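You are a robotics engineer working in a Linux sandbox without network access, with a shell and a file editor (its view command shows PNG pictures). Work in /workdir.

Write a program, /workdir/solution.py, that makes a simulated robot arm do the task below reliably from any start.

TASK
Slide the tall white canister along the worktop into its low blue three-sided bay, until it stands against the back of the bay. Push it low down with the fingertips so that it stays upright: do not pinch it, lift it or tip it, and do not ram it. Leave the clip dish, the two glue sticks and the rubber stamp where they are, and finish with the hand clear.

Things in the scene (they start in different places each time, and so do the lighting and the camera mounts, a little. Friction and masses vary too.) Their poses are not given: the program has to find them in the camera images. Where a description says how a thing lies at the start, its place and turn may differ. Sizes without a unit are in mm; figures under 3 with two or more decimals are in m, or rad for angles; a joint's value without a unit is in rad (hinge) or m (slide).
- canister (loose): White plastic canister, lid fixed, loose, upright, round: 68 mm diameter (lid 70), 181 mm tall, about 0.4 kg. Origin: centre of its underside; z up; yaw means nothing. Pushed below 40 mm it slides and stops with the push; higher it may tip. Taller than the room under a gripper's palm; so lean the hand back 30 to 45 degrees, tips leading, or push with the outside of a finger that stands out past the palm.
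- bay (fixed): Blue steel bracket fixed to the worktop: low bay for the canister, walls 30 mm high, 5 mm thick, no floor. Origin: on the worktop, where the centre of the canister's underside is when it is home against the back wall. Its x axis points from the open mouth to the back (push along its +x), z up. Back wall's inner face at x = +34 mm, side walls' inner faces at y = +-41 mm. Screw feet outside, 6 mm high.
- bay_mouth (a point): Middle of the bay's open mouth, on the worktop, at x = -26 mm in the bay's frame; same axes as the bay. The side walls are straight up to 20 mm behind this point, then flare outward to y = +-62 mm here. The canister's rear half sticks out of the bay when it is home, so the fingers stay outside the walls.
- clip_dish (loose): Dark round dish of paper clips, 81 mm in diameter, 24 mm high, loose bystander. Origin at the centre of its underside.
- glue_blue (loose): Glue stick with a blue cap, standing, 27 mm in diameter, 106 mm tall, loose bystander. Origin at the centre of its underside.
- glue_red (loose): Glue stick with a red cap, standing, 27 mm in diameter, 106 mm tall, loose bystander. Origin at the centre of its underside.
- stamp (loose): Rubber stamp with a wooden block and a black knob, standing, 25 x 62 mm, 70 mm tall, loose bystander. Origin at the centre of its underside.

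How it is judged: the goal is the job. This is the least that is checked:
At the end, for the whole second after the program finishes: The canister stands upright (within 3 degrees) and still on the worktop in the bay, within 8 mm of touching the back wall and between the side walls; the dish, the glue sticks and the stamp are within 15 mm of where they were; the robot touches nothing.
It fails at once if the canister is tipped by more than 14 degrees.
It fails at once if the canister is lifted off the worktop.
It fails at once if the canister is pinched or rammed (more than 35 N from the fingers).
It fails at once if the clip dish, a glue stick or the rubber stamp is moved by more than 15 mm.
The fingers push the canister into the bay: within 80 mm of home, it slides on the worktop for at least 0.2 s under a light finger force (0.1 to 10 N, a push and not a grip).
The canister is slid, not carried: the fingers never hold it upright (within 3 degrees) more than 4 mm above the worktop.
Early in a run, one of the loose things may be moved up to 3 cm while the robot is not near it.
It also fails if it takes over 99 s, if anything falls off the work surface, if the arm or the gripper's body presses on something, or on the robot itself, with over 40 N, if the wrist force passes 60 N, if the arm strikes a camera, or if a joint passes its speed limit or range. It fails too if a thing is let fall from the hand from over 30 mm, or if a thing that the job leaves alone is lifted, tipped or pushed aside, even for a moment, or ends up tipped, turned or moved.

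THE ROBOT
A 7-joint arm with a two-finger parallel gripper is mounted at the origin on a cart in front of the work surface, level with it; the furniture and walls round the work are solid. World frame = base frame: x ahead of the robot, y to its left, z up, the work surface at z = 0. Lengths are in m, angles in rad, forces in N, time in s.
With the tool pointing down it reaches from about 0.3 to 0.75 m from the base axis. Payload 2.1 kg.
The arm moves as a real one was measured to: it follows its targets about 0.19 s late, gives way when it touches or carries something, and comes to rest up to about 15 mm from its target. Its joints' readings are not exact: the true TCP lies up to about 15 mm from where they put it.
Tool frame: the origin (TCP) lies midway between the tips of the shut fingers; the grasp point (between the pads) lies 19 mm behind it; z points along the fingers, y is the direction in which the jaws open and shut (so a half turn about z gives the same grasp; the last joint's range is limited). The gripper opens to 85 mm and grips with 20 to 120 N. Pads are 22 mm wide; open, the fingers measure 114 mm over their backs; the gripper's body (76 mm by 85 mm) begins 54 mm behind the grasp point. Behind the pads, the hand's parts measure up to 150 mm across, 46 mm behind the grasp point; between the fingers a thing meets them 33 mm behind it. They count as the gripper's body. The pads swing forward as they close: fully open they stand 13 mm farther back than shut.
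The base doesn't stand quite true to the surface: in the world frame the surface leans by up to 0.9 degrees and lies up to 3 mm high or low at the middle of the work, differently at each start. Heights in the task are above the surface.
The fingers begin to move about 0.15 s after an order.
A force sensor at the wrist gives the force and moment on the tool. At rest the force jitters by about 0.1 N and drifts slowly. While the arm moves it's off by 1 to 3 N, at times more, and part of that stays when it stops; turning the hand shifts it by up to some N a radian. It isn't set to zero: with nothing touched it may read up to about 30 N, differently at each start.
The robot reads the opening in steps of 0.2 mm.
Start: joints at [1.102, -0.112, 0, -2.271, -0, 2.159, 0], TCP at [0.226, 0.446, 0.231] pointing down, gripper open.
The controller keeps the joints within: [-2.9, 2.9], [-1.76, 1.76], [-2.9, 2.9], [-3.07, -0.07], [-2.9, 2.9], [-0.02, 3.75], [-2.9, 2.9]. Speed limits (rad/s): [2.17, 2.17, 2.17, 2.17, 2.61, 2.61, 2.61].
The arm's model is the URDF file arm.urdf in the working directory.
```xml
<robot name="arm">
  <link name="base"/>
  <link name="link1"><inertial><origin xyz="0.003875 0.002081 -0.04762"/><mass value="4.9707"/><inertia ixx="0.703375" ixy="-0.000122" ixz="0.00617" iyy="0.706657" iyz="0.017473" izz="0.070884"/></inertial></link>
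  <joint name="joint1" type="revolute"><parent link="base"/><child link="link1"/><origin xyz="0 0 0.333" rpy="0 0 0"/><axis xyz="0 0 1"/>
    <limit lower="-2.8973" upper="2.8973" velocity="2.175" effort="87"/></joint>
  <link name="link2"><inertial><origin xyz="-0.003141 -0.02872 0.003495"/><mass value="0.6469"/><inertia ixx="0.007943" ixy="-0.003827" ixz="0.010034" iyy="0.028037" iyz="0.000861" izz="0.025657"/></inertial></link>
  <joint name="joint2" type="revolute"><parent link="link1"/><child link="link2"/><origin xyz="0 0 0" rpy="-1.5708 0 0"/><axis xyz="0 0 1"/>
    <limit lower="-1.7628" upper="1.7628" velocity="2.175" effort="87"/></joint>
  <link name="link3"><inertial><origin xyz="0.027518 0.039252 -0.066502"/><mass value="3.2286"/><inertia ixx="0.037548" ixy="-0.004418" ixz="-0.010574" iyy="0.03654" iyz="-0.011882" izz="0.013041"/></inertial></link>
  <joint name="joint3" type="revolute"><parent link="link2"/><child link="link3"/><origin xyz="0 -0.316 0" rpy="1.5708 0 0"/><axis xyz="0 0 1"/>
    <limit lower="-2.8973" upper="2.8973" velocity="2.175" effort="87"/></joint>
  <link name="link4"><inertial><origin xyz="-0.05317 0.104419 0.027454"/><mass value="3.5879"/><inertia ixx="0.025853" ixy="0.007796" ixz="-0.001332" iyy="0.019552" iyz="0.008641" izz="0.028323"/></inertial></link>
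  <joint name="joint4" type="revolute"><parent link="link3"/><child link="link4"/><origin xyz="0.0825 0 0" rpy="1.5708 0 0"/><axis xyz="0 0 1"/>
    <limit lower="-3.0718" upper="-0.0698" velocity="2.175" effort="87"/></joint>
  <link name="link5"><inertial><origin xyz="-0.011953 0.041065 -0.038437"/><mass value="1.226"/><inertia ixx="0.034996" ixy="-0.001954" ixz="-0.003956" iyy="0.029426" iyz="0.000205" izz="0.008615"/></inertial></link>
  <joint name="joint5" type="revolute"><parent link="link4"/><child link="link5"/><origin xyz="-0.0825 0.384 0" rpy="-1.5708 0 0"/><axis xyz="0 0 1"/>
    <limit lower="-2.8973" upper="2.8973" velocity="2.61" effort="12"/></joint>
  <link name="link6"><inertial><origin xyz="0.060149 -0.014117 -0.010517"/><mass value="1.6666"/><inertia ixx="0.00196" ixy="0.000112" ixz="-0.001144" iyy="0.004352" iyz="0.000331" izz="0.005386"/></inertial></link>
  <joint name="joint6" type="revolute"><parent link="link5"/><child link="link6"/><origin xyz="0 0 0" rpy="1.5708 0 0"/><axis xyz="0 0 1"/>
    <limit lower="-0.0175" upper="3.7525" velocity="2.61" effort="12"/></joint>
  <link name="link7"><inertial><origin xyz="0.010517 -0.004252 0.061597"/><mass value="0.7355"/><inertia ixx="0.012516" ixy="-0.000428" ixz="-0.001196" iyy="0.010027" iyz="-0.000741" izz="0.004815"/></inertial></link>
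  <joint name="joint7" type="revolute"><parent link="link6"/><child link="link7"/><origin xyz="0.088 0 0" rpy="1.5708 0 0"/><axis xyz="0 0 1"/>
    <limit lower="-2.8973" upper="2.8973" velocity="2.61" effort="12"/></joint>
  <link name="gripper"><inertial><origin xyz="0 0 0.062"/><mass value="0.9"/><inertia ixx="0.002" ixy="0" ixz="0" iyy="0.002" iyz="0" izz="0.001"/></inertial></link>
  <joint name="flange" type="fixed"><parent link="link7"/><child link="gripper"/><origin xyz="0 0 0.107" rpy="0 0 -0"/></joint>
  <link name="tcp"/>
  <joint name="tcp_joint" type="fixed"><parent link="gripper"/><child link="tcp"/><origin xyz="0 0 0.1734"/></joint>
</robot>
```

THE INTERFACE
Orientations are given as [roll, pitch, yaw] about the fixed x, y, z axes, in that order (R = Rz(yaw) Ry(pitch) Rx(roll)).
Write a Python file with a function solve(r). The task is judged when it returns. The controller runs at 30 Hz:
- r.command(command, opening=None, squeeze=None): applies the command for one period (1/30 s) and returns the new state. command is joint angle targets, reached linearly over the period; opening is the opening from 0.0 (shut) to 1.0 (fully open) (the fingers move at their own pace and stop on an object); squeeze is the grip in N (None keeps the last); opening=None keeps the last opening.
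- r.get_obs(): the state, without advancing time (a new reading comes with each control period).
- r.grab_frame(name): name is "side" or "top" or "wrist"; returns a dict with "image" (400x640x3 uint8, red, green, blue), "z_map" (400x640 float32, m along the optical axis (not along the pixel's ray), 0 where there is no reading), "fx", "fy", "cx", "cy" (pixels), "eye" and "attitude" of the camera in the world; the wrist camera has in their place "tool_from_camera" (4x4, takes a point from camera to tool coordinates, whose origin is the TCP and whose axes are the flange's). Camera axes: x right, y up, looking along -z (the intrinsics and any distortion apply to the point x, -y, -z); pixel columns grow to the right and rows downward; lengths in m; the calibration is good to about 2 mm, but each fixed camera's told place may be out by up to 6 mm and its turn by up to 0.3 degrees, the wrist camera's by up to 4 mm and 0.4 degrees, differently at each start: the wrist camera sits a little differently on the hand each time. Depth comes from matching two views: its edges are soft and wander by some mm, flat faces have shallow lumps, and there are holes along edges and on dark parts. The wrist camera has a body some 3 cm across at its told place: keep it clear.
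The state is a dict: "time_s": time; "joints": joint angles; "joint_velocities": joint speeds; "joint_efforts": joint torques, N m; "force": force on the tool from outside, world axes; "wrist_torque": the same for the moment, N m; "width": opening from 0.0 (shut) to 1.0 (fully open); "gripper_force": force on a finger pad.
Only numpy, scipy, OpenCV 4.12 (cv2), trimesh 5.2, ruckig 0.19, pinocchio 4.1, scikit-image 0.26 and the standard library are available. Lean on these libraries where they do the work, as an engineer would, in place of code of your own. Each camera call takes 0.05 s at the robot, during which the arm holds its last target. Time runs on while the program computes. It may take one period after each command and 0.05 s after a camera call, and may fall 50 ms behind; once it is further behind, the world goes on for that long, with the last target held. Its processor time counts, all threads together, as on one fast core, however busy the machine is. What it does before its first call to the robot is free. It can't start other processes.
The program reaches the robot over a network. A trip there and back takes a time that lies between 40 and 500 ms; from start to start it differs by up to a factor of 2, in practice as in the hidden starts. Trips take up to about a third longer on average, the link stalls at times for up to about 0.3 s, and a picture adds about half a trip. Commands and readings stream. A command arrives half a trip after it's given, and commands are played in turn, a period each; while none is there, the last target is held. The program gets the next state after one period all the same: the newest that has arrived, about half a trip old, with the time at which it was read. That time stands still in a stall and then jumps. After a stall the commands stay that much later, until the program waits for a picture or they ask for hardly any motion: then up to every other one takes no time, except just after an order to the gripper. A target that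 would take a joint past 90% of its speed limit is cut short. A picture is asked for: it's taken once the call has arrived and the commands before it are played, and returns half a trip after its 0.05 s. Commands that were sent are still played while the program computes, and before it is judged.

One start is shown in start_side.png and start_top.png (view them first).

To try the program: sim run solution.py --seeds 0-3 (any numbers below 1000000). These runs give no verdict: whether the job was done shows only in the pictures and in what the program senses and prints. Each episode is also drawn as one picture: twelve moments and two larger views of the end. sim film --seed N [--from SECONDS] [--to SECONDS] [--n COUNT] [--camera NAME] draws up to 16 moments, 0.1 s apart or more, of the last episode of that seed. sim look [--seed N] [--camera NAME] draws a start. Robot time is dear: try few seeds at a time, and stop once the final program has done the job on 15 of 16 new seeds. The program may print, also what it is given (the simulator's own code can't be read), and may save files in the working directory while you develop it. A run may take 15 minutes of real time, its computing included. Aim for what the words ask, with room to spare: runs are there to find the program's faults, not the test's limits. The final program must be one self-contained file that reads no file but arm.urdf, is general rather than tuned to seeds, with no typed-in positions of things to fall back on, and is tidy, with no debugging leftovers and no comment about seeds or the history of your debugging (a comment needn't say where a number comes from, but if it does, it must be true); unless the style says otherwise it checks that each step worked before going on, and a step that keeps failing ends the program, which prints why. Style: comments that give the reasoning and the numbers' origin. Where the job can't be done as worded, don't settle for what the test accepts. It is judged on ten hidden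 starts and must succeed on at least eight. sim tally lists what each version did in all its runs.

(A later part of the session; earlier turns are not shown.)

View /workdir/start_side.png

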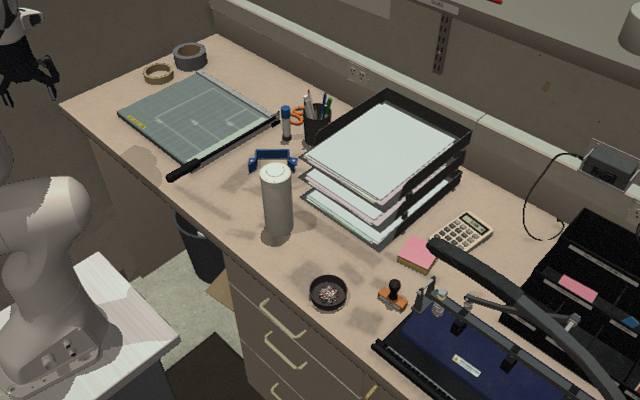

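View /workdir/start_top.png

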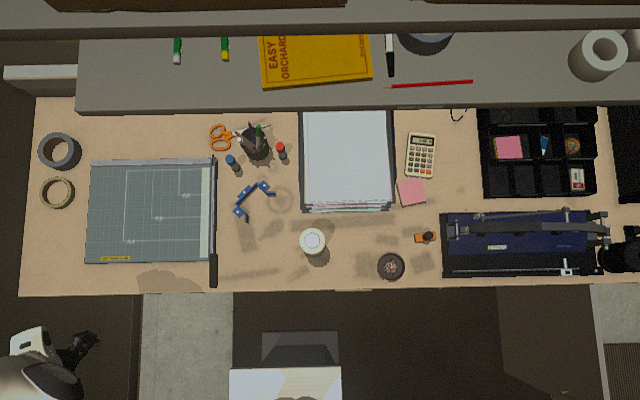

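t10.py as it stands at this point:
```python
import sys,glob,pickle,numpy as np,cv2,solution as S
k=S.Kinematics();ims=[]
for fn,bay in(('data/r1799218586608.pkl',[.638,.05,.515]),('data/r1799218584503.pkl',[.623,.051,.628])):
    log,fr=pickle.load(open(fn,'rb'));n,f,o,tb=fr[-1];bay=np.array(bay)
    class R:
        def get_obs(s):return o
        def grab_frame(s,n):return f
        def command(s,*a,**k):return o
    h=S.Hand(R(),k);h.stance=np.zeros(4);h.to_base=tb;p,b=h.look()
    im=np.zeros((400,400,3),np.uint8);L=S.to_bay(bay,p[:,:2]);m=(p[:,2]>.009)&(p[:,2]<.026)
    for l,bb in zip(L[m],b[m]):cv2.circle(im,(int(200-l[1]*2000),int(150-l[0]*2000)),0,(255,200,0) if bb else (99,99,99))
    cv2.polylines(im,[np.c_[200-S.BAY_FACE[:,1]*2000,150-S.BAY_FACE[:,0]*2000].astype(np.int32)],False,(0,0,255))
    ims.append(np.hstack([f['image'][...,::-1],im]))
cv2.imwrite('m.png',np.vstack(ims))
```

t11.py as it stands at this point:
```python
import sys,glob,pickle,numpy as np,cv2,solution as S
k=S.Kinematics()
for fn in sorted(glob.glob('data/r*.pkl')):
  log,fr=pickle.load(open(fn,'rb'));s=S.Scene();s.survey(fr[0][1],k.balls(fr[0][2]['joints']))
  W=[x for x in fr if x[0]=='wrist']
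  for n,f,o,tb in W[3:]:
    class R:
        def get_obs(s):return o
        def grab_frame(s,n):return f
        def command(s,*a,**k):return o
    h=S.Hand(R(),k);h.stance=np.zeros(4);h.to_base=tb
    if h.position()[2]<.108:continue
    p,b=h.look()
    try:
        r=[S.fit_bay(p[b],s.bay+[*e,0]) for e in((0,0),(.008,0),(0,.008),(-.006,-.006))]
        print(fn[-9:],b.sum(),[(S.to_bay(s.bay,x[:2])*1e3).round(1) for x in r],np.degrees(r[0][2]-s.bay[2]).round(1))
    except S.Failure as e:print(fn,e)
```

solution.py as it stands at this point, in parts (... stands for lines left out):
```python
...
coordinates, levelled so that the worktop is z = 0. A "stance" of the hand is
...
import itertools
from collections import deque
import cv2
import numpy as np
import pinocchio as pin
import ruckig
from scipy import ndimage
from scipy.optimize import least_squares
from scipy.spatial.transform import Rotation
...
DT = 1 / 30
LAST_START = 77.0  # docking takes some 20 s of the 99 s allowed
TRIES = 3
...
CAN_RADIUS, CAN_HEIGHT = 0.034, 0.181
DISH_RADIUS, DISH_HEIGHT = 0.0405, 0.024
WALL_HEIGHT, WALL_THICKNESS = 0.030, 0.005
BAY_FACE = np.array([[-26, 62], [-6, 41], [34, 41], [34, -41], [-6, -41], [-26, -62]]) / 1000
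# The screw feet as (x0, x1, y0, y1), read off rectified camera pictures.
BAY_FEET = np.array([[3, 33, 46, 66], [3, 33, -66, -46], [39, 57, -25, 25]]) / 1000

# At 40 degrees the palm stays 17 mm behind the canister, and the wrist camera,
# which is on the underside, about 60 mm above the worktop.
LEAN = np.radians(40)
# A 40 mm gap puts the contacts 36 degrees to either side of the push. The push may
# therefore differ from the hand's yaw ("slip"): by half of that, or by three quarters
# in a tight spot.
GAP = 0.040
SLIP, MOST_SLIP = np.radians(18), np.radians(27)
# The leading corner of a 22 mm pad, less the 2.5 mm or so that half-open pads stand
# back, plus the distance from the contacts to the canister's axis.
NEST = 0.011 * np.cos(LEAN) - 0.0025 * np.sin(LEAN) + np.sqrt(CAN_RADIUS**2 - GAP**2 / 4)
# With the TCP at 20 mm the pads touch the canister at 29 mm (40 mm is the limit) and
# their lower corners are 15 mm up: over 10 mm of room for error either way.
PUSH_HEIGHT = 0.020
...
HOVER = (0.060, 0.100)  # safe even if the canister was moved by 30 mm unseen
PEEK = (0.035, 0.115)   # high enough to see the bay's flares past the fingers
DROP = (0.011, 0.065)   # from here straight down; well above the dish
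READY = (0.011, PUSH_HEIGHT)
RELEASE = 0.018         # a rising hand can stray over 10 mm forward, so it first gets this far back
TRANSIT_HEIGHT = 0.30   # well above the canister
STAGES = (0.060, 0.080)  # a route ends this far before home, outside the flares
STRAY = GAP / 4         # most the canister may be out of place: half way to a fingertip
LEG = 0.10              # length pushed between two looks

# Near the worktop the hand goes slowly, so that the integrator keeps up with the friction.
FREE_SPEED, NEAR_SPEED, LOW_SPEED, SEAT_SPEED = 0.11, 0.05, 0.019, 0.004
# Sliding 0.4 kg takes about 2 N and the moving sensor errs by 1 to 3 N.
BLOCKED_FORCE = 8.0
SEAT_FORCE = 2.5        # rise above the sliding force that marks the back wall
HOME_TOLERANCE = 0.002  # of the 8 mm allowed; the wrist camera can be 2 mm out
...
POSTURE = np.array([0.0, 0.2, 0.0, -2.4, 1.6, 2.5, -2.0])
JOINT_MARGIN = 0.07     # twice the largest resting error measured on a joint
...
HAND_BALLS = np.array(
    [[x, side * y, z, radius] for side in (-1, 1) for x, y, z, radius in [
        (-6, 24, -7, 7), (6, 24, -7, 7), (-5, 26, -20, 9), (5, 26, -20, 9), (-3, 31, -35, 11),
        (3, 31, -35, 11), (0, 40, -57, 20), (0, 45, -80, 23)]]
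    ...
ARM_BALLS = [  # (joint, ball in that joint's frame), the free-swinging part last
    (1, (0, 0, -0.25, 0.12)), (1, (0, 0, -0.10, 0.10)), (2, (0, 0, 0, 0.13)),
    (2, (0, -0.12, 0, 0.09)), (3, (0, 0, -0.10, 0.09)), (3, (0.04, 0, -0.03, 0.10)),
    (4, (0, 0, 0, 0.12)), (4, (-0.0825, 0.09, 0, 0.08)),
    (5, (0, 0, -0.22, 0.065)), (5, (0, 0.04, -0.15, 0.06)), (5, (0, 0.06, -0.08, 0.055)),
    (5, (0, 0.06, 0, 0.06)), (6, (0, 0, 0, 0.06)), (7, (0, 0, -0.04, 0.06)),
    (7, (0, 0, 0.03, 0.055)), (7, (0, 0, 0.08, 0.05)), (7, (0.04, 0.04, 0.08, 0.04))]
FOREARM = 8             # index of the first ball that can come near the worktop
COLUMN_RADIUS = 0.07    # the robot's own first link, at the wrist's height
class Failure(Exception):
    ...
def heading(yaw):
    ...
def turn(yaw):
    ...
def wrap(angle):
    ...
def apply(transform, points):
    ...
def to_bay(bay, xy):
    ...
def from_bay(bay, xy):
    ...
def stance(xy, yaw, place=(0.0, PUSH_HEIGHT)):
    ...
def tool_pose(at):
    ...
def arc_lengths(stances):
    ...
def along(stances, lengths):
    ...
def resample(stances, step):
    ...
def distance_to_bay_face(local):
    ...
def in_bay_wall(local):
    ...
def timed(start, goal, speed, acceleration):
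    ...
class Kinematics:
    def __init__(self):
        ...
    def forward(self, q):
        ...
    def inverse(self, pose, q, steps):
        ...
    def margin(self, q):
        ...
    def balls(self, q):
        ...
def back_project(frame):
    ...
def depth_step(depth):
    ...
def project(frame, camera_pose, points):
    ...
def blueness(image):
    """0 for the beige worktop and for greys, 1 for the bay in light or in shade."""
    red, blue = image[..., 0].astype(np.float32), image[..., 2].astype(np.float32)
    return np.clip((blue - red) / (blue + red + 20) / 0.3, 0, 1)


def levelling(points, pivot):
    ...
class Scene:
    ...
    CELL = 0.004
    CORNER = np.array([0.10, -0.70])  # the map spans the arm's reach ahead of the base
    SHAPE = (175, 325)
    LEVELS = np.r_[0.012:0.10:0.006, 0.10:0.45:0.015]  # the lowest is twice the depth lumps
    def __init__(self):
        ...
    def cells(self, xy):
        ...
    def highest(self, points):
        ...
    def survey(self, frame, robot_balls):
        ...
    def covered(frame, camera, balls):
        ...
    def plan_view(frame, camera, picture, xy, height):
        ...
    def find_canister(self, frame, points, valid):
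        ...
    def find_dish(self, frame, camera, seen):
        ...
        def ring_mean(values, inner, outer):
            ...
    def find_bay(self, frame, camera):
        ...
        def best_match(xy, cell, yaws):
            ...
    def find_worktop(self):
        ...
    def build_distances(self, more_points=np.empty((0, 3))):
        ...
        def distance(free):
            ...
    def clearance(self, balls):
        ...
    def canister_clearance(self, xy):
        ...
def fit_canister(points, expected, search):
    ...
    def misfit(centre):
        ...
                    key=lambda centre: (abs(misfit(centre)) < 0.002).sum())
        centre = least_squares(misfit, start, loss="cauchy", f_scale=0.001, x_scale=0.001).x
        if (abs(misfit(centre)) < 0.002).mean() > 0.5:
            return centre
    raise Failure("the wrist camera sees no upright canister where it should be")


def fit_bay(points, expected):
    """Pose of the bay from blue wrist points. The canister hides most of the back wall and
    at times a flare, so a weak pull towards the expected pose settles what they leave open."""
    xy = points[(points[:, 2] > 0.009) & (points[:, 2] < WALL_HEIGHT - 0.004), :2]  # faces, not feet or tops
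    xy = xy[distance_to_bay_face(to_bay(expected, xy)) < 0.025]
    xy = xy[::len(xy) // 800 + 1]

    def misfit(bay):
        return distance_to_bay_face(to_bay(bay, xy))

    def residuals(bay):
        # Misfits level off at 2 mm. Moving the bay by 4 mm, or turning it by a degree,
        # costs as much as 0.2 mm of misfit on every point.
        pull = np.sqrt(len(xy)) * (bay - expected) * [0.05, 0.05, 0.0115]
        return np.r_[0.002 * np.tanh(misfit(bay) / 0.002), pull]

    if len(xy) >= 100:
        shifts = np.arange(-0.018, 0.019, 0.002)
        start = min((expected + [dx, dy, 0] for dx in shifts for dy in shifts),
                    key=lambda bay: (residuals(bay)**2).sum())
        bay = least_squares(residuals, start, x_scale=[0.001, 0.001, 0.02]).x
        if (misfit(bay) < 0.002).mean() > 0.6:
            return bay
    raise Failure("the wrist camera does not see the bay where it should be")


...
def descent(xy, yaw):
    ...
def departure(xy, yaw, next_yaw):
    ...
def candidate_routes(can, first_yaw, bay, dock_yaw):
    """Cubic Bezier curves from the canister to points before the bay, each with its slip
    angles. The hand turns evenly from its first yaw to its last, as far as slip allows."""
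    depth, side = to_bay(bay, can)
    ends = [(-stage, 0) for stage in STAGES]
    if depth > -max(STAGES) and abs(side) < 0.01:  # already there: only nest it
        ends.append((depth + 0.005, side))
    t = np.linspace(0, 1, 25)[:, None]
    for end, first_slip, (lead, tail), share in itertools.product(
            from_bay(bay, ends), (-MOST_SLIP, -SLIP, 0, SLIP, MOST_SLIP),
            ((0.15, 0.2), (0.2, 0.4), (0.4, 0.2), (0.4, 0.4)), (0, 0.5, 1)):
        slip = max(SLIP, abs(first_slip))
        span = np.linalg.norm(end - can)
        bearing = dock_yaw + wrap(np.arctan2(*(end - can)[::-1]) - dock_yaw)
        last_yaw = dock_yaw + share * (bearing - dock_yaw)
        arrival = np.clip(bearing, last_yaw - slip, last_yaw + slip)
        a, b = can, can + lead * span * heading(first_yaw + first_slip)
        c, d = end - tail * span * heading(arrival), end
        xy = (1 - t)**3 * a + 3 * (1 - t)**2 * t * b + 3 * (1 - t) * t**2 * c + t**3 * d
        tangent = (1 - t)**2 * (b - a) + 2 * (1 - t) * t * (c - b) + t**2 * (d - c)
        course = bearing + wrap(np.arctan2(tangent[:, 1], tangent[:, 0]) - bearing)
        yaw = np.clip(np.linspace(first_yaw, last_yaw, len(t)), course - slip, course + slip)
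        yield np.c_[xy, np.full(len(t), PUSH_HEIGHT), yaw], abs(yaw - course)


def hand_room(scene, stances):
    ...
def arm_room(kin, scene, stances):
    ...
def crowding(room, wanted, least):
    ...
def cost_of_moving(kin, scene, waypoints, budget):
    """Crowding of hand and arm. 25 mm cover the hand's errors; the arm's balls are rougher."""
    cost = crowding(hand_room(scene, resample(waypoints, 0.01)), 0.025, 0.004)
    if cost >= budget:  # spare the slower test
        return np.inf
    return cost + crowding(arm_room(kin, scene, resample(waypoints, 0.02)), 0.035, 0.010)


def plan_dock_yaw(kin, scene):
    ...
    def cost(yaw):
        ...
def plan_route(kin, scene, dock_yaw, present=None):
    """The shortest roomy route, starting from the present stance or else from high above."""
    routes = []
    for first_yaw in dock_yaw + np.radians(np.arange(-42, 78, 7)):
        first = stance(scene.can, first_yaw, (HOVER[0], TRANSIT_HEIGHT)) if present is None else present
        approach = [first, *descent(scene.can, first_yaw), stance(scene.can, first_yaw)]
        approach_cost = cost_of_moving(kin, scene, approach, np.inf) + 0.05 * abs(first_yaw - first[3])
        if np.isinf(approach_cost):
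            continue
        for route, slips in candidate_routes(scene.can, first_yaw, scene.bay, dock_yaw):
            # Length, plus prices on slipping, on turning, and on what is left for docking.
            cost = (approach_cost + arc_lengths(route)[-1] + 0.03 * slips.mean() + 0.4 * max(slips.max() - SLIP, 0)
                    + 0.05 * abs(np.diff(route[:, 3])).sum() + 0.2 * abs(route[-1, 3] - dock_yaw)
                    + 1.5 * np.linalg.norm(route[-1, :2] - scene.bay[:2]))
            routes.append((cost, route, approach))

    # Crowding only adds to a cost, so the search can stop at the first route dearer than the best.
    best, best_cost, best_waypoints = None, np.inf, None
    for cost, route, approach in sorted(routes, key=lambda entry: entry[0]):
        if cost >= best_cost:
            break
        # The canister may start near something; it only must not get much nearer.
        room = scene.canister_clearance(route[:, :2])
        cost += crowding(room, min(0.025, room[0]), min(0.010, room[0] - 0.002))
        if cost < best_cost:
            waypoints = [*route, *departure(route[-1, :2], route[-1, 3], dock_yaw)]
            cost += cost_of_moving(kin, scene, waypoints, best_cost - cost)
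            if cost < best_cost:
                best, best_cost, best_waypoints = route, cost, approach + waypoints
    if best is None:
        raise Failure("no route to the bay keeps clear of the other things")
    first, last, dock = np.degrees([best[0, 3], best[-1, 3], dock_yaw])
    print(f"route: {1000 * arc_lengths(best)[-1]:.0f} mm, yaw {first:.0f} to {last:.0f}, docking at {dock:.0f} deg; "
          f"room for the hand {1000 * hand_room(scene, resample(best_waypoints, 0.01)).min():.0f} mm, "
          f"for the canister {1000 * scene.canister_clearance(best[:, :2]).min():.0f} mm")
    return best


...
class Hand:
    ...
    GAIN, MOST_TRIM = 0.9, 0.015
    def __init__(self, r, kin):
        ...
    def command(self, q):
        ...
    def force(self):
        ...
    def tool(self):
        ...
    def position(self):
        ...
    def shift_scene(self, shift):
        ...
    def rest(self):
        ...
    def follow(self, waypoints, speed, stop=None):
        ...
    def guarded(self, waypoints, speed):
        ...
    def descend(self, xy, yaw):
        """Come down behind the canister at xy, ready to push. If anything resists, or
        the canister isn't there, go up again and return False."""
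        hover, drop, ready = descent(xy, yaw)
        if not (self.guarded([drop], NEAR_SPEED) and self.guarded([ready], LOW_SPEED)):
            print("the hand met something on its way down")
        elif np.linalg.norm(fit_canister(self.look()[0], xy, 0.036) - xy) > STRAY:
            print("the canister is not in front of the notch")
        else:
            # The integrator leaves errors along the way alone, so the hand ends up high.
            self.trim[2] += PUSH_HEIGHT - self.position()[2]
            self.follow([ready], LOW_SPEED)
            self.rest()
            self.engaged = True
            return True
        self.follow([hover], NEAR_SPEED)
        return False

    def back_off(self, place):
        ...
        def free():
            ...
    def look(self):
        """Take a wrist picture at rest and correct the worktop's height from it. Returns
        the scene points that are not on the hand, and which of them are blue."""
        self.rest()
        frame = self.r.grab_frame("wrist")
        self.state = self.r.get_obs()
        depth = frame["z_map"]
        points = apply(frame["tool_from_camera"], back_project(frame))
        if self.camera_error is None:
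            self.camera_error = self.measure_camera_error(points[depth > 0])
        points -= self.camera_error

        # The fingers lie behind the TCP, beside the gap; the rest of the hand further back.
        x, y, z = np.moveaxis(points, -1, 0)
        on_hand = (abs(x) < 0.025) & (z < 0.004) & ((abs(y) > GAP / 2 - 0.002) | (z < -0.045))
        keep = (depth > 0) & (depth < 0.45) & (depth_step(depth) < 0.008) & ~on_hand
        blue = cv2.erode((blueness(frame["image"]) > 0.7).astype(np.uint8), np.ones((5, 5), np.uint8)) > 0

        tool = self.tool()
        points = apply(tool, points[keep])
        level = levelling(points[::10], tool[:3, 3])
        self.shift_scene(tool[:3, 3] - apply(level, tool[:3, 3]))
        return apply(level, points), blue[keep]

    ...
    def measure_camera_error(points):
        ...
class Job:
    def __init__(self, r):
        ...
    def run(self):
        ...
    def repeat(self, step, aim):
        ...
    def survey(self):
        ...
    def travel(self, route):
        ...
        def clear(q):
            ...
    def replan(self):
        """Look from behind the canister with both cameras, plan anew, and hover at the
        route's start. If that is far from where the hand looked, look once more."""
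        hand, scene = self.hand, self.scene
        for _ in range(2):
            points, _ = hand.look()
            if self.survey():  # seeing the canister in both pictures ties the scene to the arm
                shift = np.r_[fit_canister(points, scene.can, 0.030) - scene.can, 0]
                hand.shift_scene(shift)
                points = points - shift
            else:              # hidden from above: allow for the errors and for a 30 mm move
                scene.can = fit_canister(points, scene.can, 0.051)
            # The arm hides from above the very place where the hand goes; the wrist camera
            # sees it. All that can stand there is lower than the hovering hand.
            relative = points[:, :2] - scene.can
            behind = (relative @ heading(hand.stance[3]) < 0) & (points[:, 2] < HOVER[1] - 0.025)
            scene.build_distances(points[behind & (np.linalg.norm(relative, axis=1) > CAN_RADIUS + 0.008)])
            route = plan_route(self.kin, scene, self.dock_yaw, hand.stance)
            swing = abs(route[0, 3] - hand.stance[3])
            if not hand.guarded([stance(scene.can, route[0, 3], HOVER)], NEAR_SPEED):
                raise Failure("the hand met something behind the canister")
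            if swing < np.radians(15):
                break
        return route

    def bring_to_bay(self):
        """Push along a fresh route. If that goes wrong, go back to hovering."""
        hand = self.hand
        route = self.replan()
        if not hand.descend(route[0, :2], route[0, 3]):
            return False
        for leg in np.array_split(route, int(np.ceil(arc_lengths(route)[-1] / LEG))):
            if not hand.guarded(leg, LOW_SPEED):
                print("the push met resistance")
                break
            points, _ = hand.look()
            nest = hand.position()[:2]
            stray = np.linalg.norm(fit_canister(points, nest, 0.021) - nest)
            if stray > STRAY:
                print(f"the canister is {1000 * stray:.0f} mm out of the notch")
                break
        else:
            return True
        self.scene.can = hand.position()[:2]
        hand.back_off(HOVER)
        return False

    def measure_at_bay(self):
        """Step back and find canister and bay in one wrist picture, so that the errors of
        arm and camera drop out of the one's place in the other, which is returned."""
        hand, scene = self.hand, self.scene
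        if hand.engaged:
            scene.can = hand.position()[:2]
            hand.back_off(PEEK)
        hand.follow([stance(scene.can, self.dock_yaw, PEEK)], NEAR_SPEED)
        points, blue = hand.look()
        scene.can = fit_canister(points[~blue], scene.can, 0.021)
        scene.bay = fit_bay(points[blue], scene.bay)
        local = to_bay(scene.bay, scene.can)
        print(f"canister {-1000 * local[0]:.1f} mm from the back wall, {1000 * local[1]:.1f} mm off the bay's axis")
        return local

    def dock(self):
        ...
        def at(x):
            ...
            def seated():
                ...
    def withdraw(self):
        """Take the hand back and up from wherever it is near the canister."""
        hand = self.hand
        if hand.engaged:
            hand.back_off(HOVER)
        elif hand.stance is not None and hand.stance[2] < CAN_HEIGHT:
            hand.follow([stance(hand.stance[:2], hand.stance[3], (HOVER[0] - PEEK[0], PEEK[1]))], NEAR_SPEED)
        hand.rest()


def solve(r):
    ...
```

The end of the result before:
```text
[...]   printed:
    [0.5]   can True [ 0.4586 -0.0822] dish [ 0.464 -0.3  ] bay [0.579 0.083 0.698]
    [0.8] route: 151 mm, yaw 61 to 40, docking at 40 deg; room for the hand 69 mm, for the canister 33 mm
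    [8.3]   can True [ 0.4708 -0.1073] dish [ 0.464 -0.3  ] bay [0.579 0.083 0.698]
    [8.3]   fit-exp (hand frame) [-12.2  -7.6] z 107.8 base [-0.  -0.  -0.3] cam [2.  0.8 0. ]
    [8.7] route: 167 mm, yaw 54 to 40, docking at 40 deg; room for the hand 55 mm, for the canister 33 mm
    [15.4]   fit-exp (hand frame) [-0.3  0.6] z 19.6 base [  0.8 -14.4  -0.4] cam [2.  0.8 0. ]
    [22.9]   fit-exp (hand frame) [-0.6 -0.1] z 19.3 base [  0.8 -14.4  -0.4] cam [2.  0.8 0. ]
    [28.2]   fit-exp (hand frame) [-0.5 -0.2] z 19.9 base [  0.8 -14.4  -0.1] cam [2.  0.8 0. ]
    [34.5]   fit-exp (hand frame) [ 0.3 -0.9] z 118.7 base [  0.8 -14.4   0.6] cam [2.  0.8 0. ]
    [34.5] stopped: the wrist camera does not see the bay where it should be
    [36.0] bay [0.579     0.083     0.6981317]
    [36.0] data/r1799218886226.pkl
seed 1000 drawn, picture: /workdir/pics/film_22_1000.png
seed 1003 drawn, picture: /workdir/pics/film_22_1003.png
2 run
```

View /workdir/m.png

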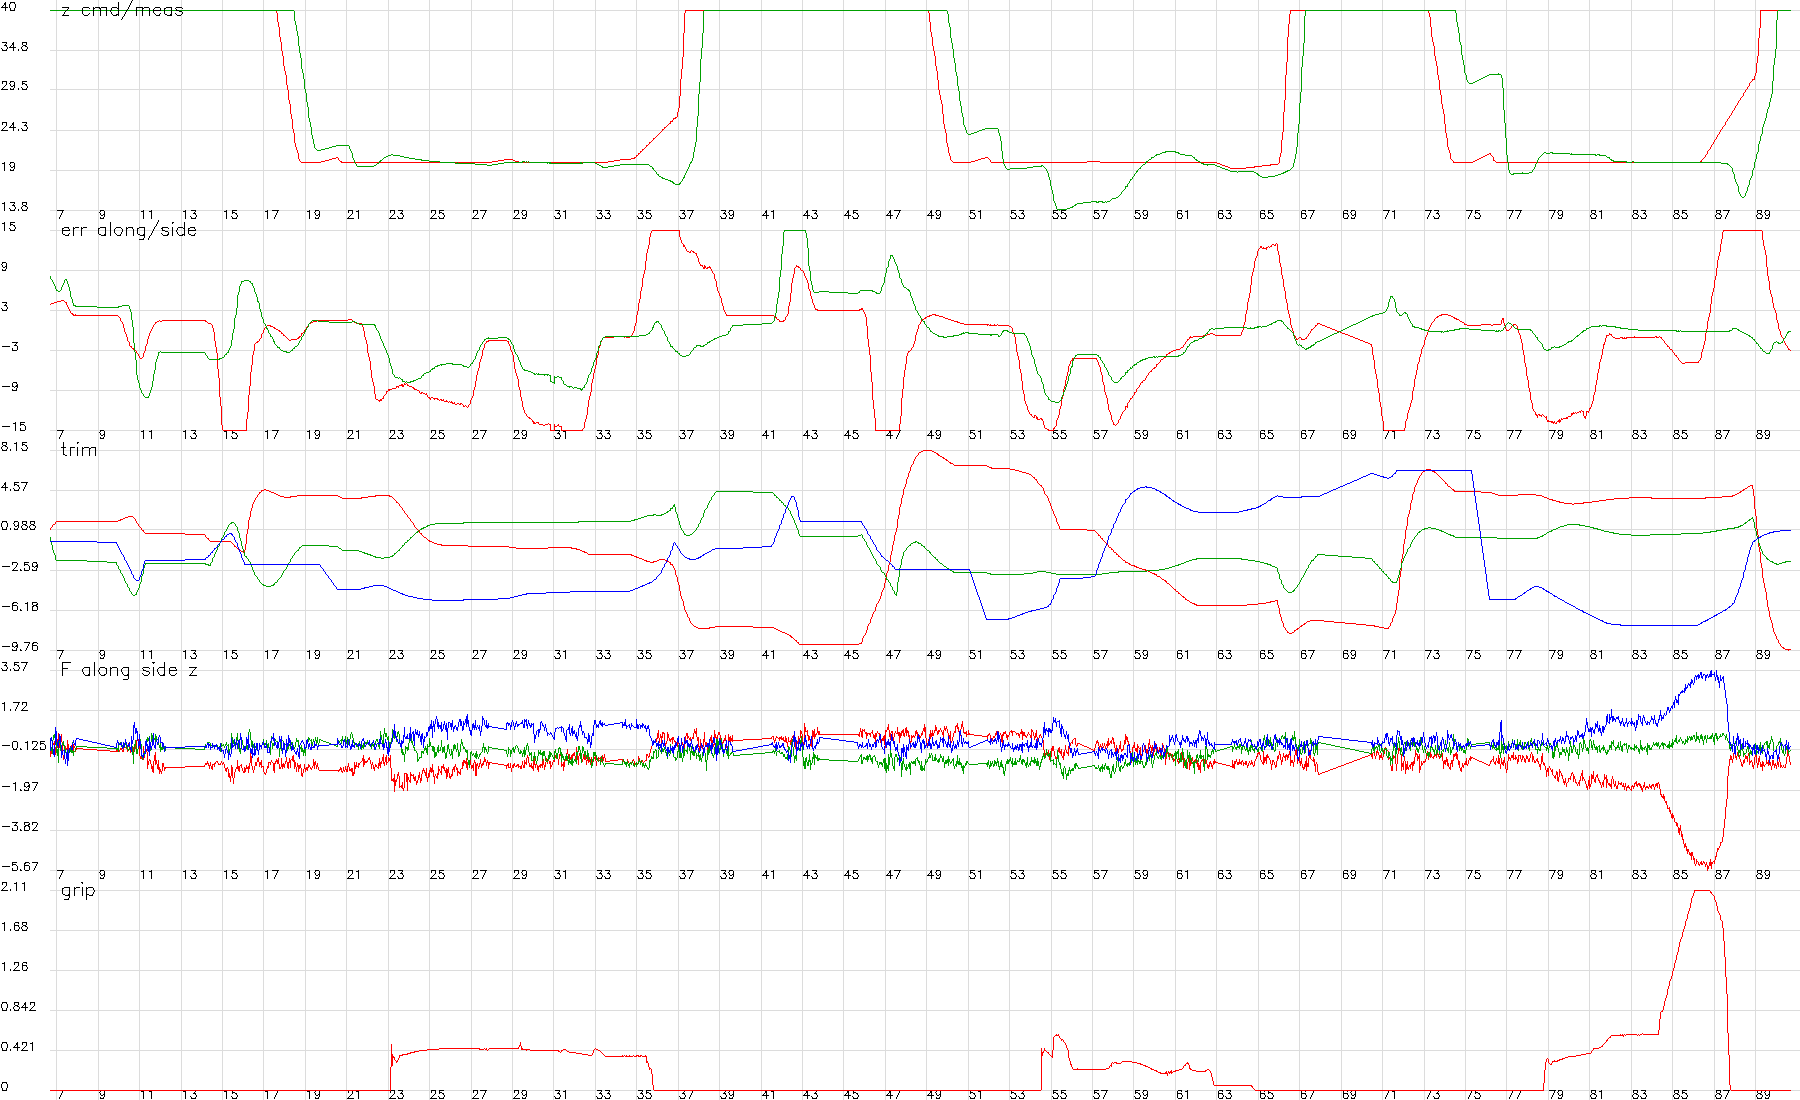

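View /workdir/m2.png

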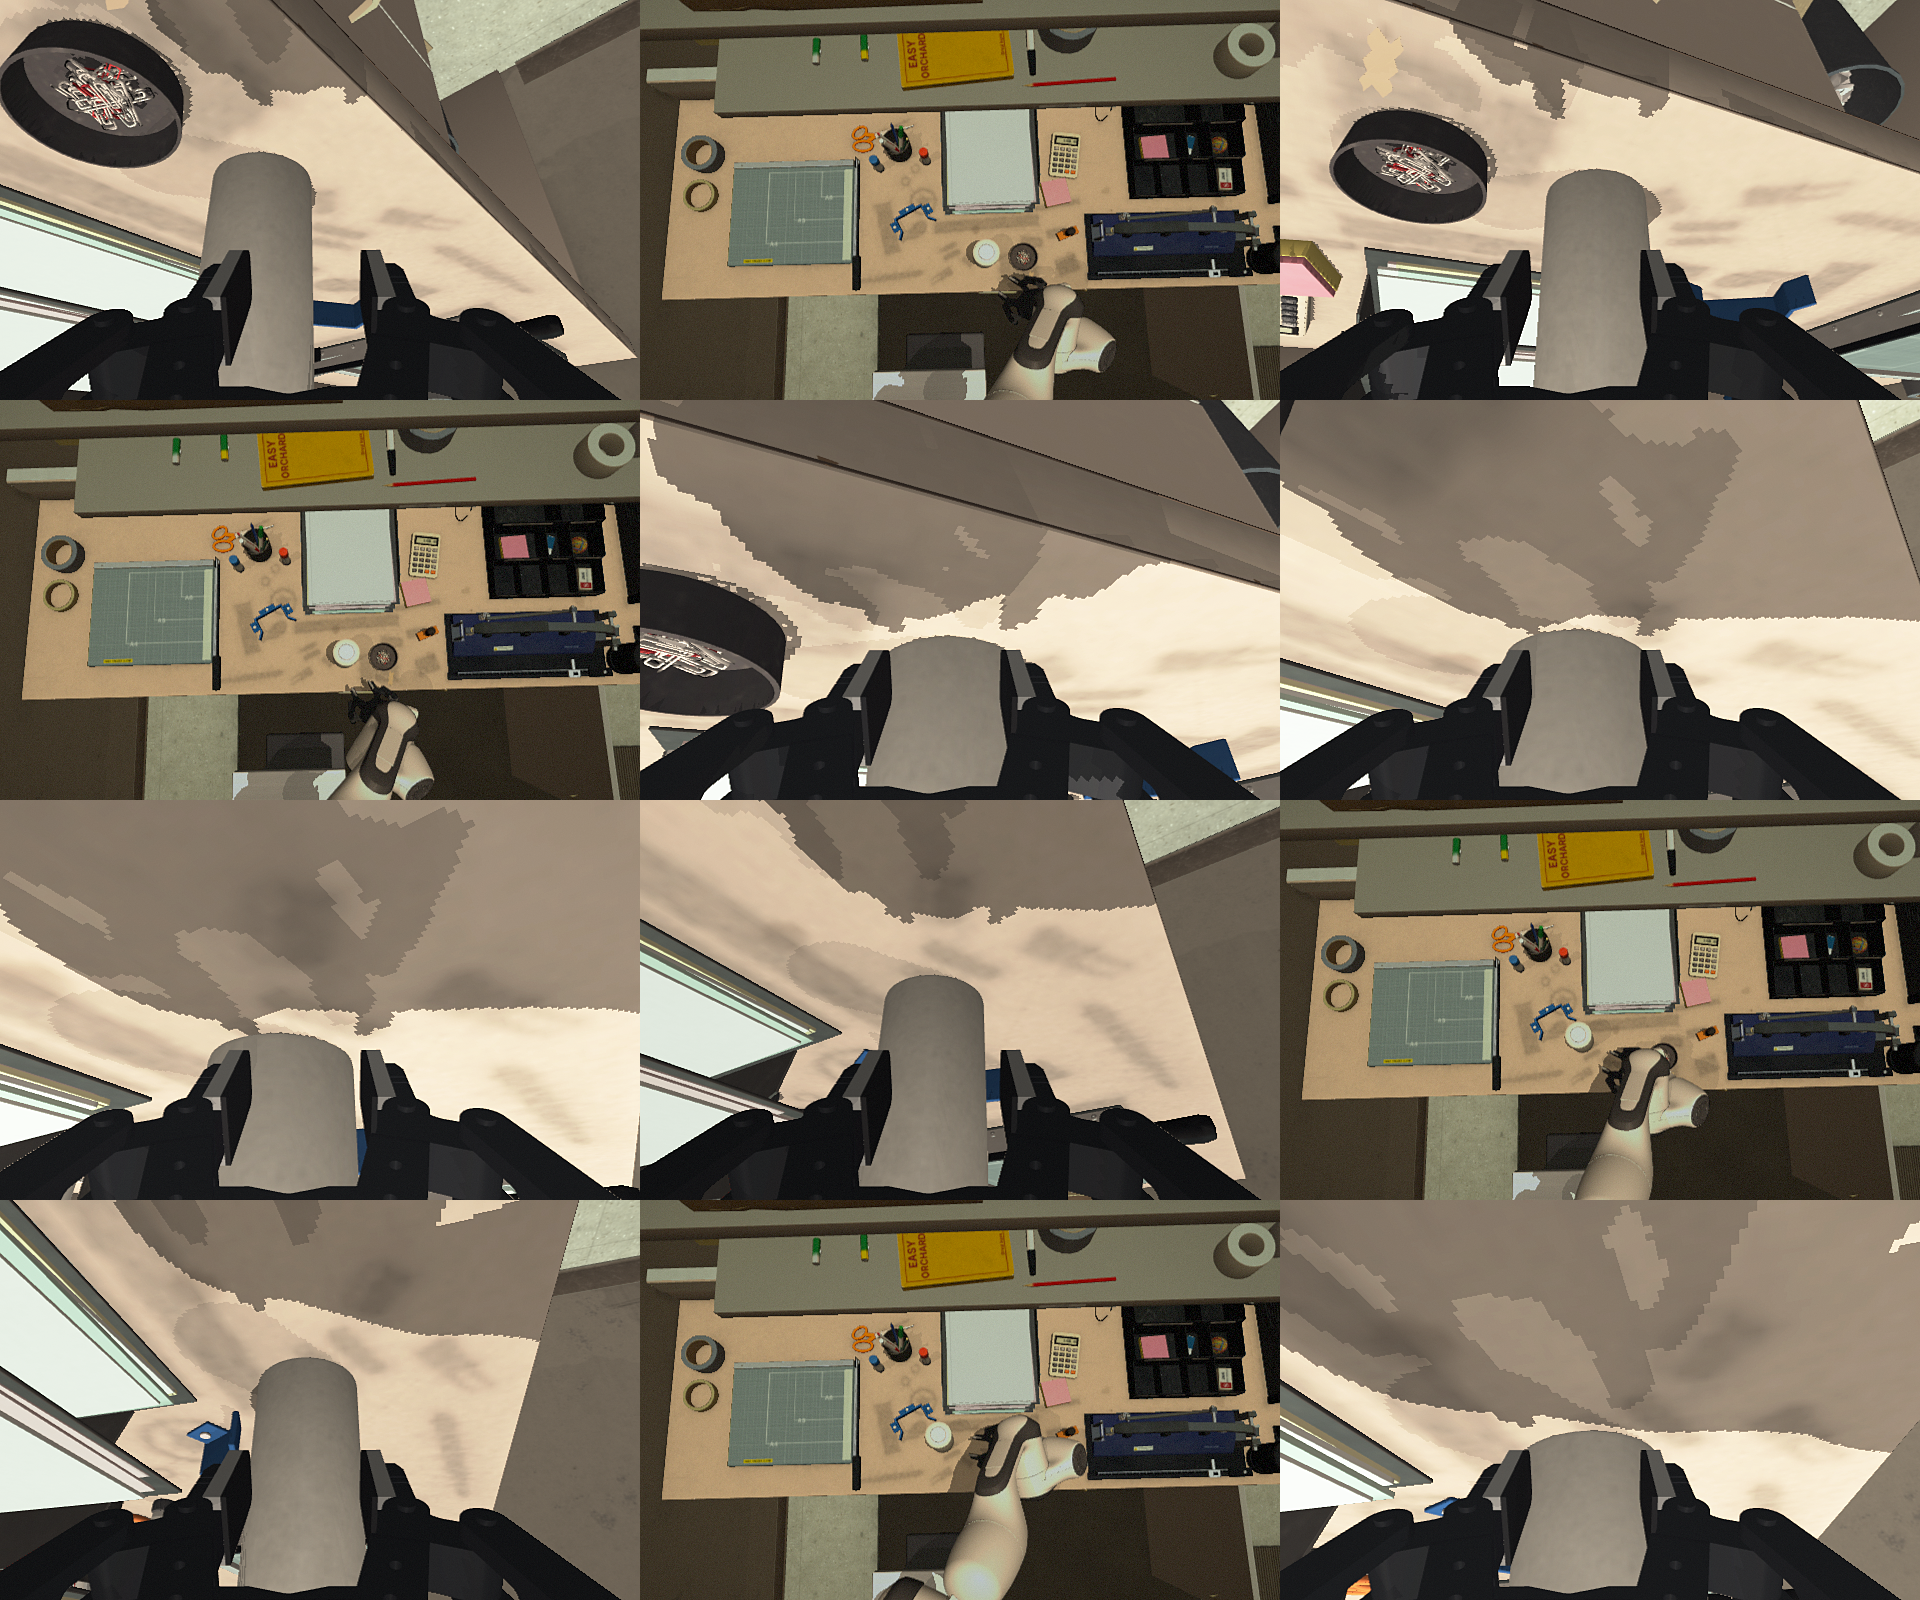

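```bash
cd /workdir; sed -i "s#for fn,bay in.*#for fn,bay in(('data/r1799218886226.pkl',[.579,.083,.698]),):#" t10.py; cat >> t10.py <<'E'
print(b.sum(),(b&m).sum(),f['image'][S.blueness(f['image'])>.3][::200])
cv2.imwrite('m.png',np.hstack([ims[0],np.dstack([(S.blueness(f['image'])*255).astype('u1')]*3)]))
E
python3 t10.py
```

View /workdir/m.png

```text
1 0 [[  8   9  12]
 [ 51  58  77]
 [ 49  57  75]
 [ 50  58  77]
 [ 47  55  76]
 [ 48  57  76]
 [ 44  52  71]
 [ 44  54  75]
 [ 44  54  75]
 [168 180 208]]
```

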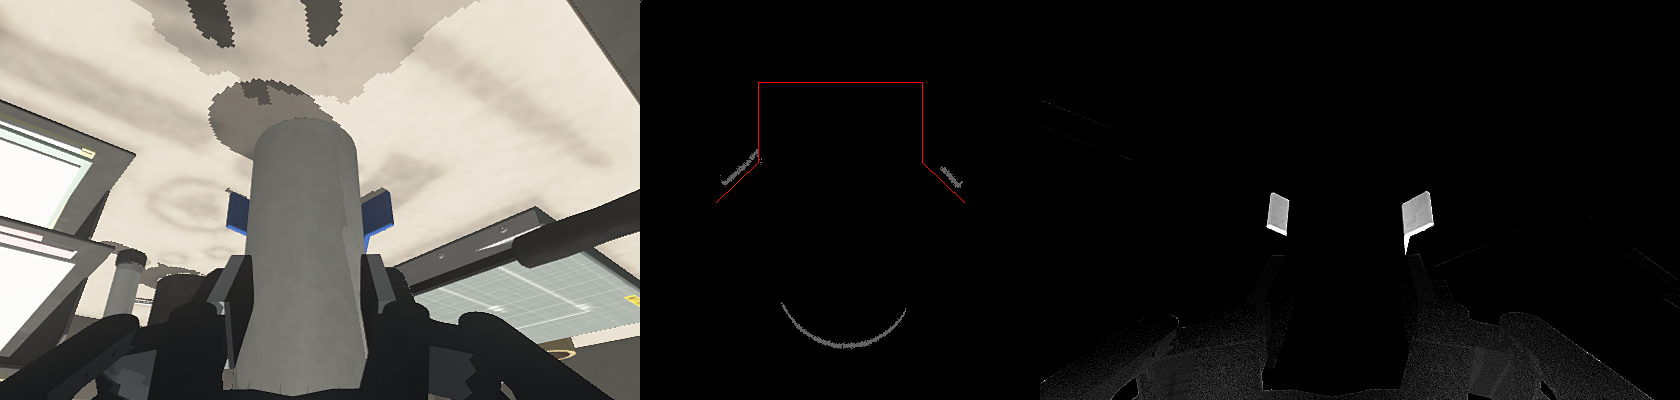

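```bash
cd /workdir; python3 - <<'E'
exec(open('ed.py').read())
rep('''def fit_bay(points, expected):
    """Pose of the bay from blue wrist points. The canister hides most of the back wall and
    at times a flare, so a weak pull towards the expected pose settles what they leave open."""''','''def fit_bay(points, expected, can):
    """Pose of the bay from wrist points. The canister hides most of the back wall and at
    times a flare, so a weak pull towards the expected pose settles what they leave open."""''')
rep('''    xy = xy[distance_to_bay_face(to_bay(expected, xy)) < 0.025]
''','''    xy = xy[np.linalg.norm(xy - can, axis=1) > CAN_RADIUS + 0.005]
    xy = xy[distance_to_bay_face(to_bay(expected, xy)) < 0.018]
''')
rep("np.arange(-0.018, 0.019, 0.002)","np.arange(-0.016, 0.017, 0.002)")
rep("(misfit(bay) < 0.002).mean() > 0.6","(misfit(bay) < 0.002).mean() > 0.5")
rep('''the scene points that are not on the hand, and which of them are blue."""''','''the scene points that are not on the hand."""''')
rep('''        blue = cv2.erode((blueness(frame["image"]) > 0.7).astype(np.uint8), np.ones((5, 5), np.uint8)) > 0
''','')
rep("return apply(level, points), blue[keep]","return apply(level, points)")
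rep("self.look()[0]","self.look()")
rep('''            points, _ = hand.look()
            if self.survey()''','''            points = hand.look()
            if self.survey()''')
rep('''        points, blue = hand.look()
        scene.can = fit_canister(points[~blue], scene.can, 0.021)
        scene.bay = fit_bay(points[blue], scene.bay)''','''        points = hand.look()
        scene.can = fit_canister(points, scene.can, 0.021)
        scene.bay = fit_bay(points, scene.bay, scene.can)''')
rep('"""0 for the beige worktop and for greys, 1 for the bay in light or in shade."""','"""0 for the beige worktop and for greys, 1 for the lit top of the bay."""')
a=s.index('    def bring_to_bay');b=s.index('    def measure_at_bay')
s=s[:a]+'''    def bring_to_bay(self):
        """Push along a fresh route, leg by leg. If that goes wrong, go back to hovering."""
        hand, scene = self.hand, self.scene
        route = self.replan()
        if not hand.descend(route[0, :2], route[0, 3]):
            return False
        for legs_left in range(int(np.ceil(arc_lengths(route)[-1] / LEG)), 0, -1):
            leg, route = np.split(route, [len(route) // legs_left])
            pushed = hand.guarded(leg, LOW_SPEED)
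            scene.can = fit_canister(hand.look(), hand.position()[:2], 0.030)
            left = heading(hand.stance[3] + np.pi / 2)
            stray = (scene.can - hand.position()[:2]) @ left
            if not pushed or abs(stray) > STRAY:
                print(f"the canister is {1000 * abs(stray):.0f} mm out of the notch" if pushed else "the push met resistance")
                hand.back_off(HOVER)
                return False
            # Riding on one fingertip it would drift further, so the hand steps sideways
            # to nest it again, and rejoins the route little by little.
            if len(route) and abs(stray) > 0.002:
                route = np.vstack([leg[-1], route])
                route[:, :2] += np.linspace(stray, 0, len(route))[:, None] * left
        return True

'''+s[b:]
rep('''        if hand.engaged:
            scene.can = hand.position()[:2]
            hand.back_off(PEEK)''','''        if hand.engaged:
            scene.can = hand.position()[:2]
            hand.back_off(PEEK)''')
rep("STRAY = GAP / 4         # most the canister may be out of place: half way to a fingertip","STRAY = 0.012           # most the canister may be out of place; a fingertip is at 20 mm")
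rep("LEG = 0.10  ","LEG = 0.085 ")
rep('''by half of that, or by three quarters
# in a tight spot.''','''by half of that, or by two thirds in a
# tight spot. The rest keeps it nested when the hand wanders sideways.''')
rep("np.radians(18), np.radians(27)","np.radians(18), np.radians(24)")
rep('''        yield np.c_[xy, np.full(len(t), PUSH_HEIGHT), yaw], abs(yaw - course)
''','''        # A turning hand rolls the canister along by friction. For a disc pushed at its rim
        # about a third of the fingertip's sideways speed counts, and acts like slip.
        roll = CAN_RADIUS / 3 * np.gradient(yaw) / np.linalg.norm(np.gradient(xy, axis=0), axis=1)
        yield np.c_[xy, np.full(len(t), PUSH_HEIGHT), yaw], abs(course - yaw - roll)
''')
rep('''0.03 * slips.mean() + 0.4 * max(slips.max() - SLIP, 0)
''','''0.05 * slips.mean()
                    + 1.0 * np.maximum(slips - SLIP, 0).mean() + 0.1 * max(slips.max() - SLIP, 0)
''')
rep('''25 mm cover the hand's errors''','''20 mm cover the hand's errors''')
rep("resample(waypoints, 0.01)), 0.025, 0.004)","resample(waypoints, 0.01)), 0.020, 0.004)")
save()
E
sed -i 's/p,b=h.look()/p=h.look()/; s/S.fit_bay(p\[b\],s.bay+\[\*e,0\])/S.fit_bay(p,s.bay+[*e,0],c)/; s/^    try:$/    try:\n        c=S.fit_canister(p,h.position()[:2]+.035*S.heading(s.bay[2]),.03)/; s/b.sum(),/(S.to_bay(r[0],c)*1e3).round(1),/' t11.py; python3 t11.py
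export OMP_NUM_THREADS=1; for i in 0 1 2 3; do python3 t6.py $i > o$i.txt & done; wait; cat o[0-3].txt | grep -v tight
```

```text
86451.pkl [-67.4  -4. ] [array([4. , 1.2]), array([4.1, 0.9]), array([4.1, 1.3]), array([4. , 1.2])] 0.0
data/r1799217786451.pkl the wrist camera sees no upright canister where it should be
30691.pkl [-68.3  -4.3] [array([4.3, 1.7]), array([4.4, 1.4]), array([4.4, 1.9]), array([4.3, 1.7])] 0.2
30691.pkl [2.  0.5] [array([5.2, 0.8]), array([5.2, 0.7]), array([5.2, 0.9]), array([5.1, 0.8])] -0.4
36350.pkl [-64.8   1.3] [array([7. , 0.5]), array([7.1, 0.2]), array([7. , 1.1]), array([6.9, 0.3])] -0.0
36350.pkl [1.7 0.1] [array([ 7.5, -0.3]), array([ 7.6, -0.3]), array([ 7.6, -0.2]), array([ 7.4, -0.3])] -0.4
84503.pkl [-82.1   1.4] [array([ 2.4, -1.6]), array([ 3.9, -3.1]), array([ 2.2, -0.9]), array([-2.3,  2.4])] 0.5
86608.pkl [-63.2  -0.1] [array([ 1.7, -1.7]), array([ 2.1, -1.9]), array([ 1.9, -1.4]), array([ 1.4, -1.8])] -0.6
96421.pkl [-66.1  -7.6] [array([1.5, 3.9]), array([1.6, 3.8]), array([1.5, 4.2]), array([1.5, 3.8])] 0.0
96421.pkl [ 2.2 -0.1] [array([1.8, 3.7]), array([1.9, 3.6]), array([1.8, 3.9]), array([1.8, 3.6])] -0.4
01747.pkl [-66.6  -0.4] [array([ 2.3, -2.4]), array([ 2.4, -2.8]), array([ 2.3, -2.2]), array([ 2.2, -2.4])] 0.3
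01747.pkl [2.  0.6] [array([ 4. , -3.6]), array([ 4.1, -3.7]), array([ 4.1, -3.5]), array([ 4. , -3.6])] -0.4
98943.pkl [-78.9  -1.8] [array([-0.9,  1.7]), array([ 4.1, -3. ]), array([-0.6,  1.8]), array([-1.8,  2. ])] 0.6
98943.pkl [ 2.  -1.2] [array([ 1.8, -1.4]), array([ 1.9, -1.6]), array([ 1.9, -1.3]), array([ 1.7, -1.5])] -0.8
01736.pkl [-63.1  -0.4] [array([ 1.5, -2. ]), array([ 2. , -2.2]), array([ 1.7, -1.7]), array([ 1.3, -2. ])] -1.0
01736.pkl [ 1.9 -2.3] [array([ 1. , -1.3]), array([ 1. , -1.4]), array([ 1.1, -0.9]), array([ 0.9, -1.4])] -1.2
86226.pkl [-69.4  -2.4] [array([ 5.4, -0.5]), array([ 5.5, -1.1]), array([ 5.4, -0.1]), array([ 5.4, -0.5])] 0.2
26633.pkl [-61.4  -4.2] [array([-0.8,  3.5]), array([-0.8,  3.3]), array([-0.8,  3.8]), array([-0.9,  3.4])] 0.1
26633.pkl [2.3 0.3] [array([-0.4,  2.8]), array([-0.3,  2.8]), array([-0.4,  3. ]), array([-0.5,  2.8])] -0.3
FAIL [ 0.534 -0.035] [ 0.424 -0.283] [0.55 0.1  0.54] local [-0.079 -0.105] gap 0.197 no route to the bay keeps clear of the other things 0.4
99 [[ 48.   34.   18.   18.   10.    3.    8.  -18.    0.1]
 [ 86.6  48.8  23.9  22.   16.   10.9  17.  -12.    0.2]
 [165.   64.   39.   34.   43.   33.   25.    0.    0.2]
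 [258.9  80.   64.1  44.   69.   34.   29.    6.    0.3]
 [293.   85.   68.   48.   72.   36.   29.   12.    0.3]]
100 [[ 52.   34.  -11.   18.    5.   10.   12.  -18.    0.1]
 [ 76.   50.   24.   23.   12.8  17.9  15.  -12.    0.2]
 [172.   62.5  39.   33.5  42.   33.   25.    0.    0.2]
 [265.   78.   62.   44.   69.   34.   27.    6.3   0.3]
 [302.   88.   73.   47.   73.   35.   29.   12.    0.3]]
FAIL [ 0.474 -0.215] [ 0.433 -0.297] [0.58 0.08 0.44] local [-0.221 -0.223] gap 0.017 no route to the bay keeps clear of the other things 0.1
FAIL [ 0.438 -0.197] [ 0.429 -0.289] [0.63 0.09 0.53] local [-0.316 -0.147] gap 0.019 no route to the bay keeps clear of the other things 0.1
98 [[ 69.   32.   14.   14.    5.    1.   13.  -18.    0.2]
 [ 95.2  48.4  22.   22.   16.7  17.6  15.  -12.    0.2]
 [172.5  63.   40.   33.   39.   33.   25.    0.    0.2]
 [276.   74.1  62.   45.   69.   35.   29.    0.    0.3]
 [302.   88.   67.   47.   72.   35.   29.    6.    0.4]]
FAIL [ 0.515 -0.18 ] [ 0.489 -0.275] [0.57 0.05 0.43] local [-0.144 -0.191] gap 0.024 no route to the bay keeps clear of the other things 0.1
99 [[ 54.   29.   23.   17.    8.   -1.   17.  -12.    0.1]
 [ 74.   48.8  27.   23.9  20.   16.9  17.9  -6.    0.2]
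 [167.   65.   39.   34.   40.   33.   25.    0.    0.2]
 [248.4  76.1  62.3  45.1  69.   34.   29.    6.    0.3]
 [326.   87.   67.   47.   72.   35.   29.   12.    0.3]]
```

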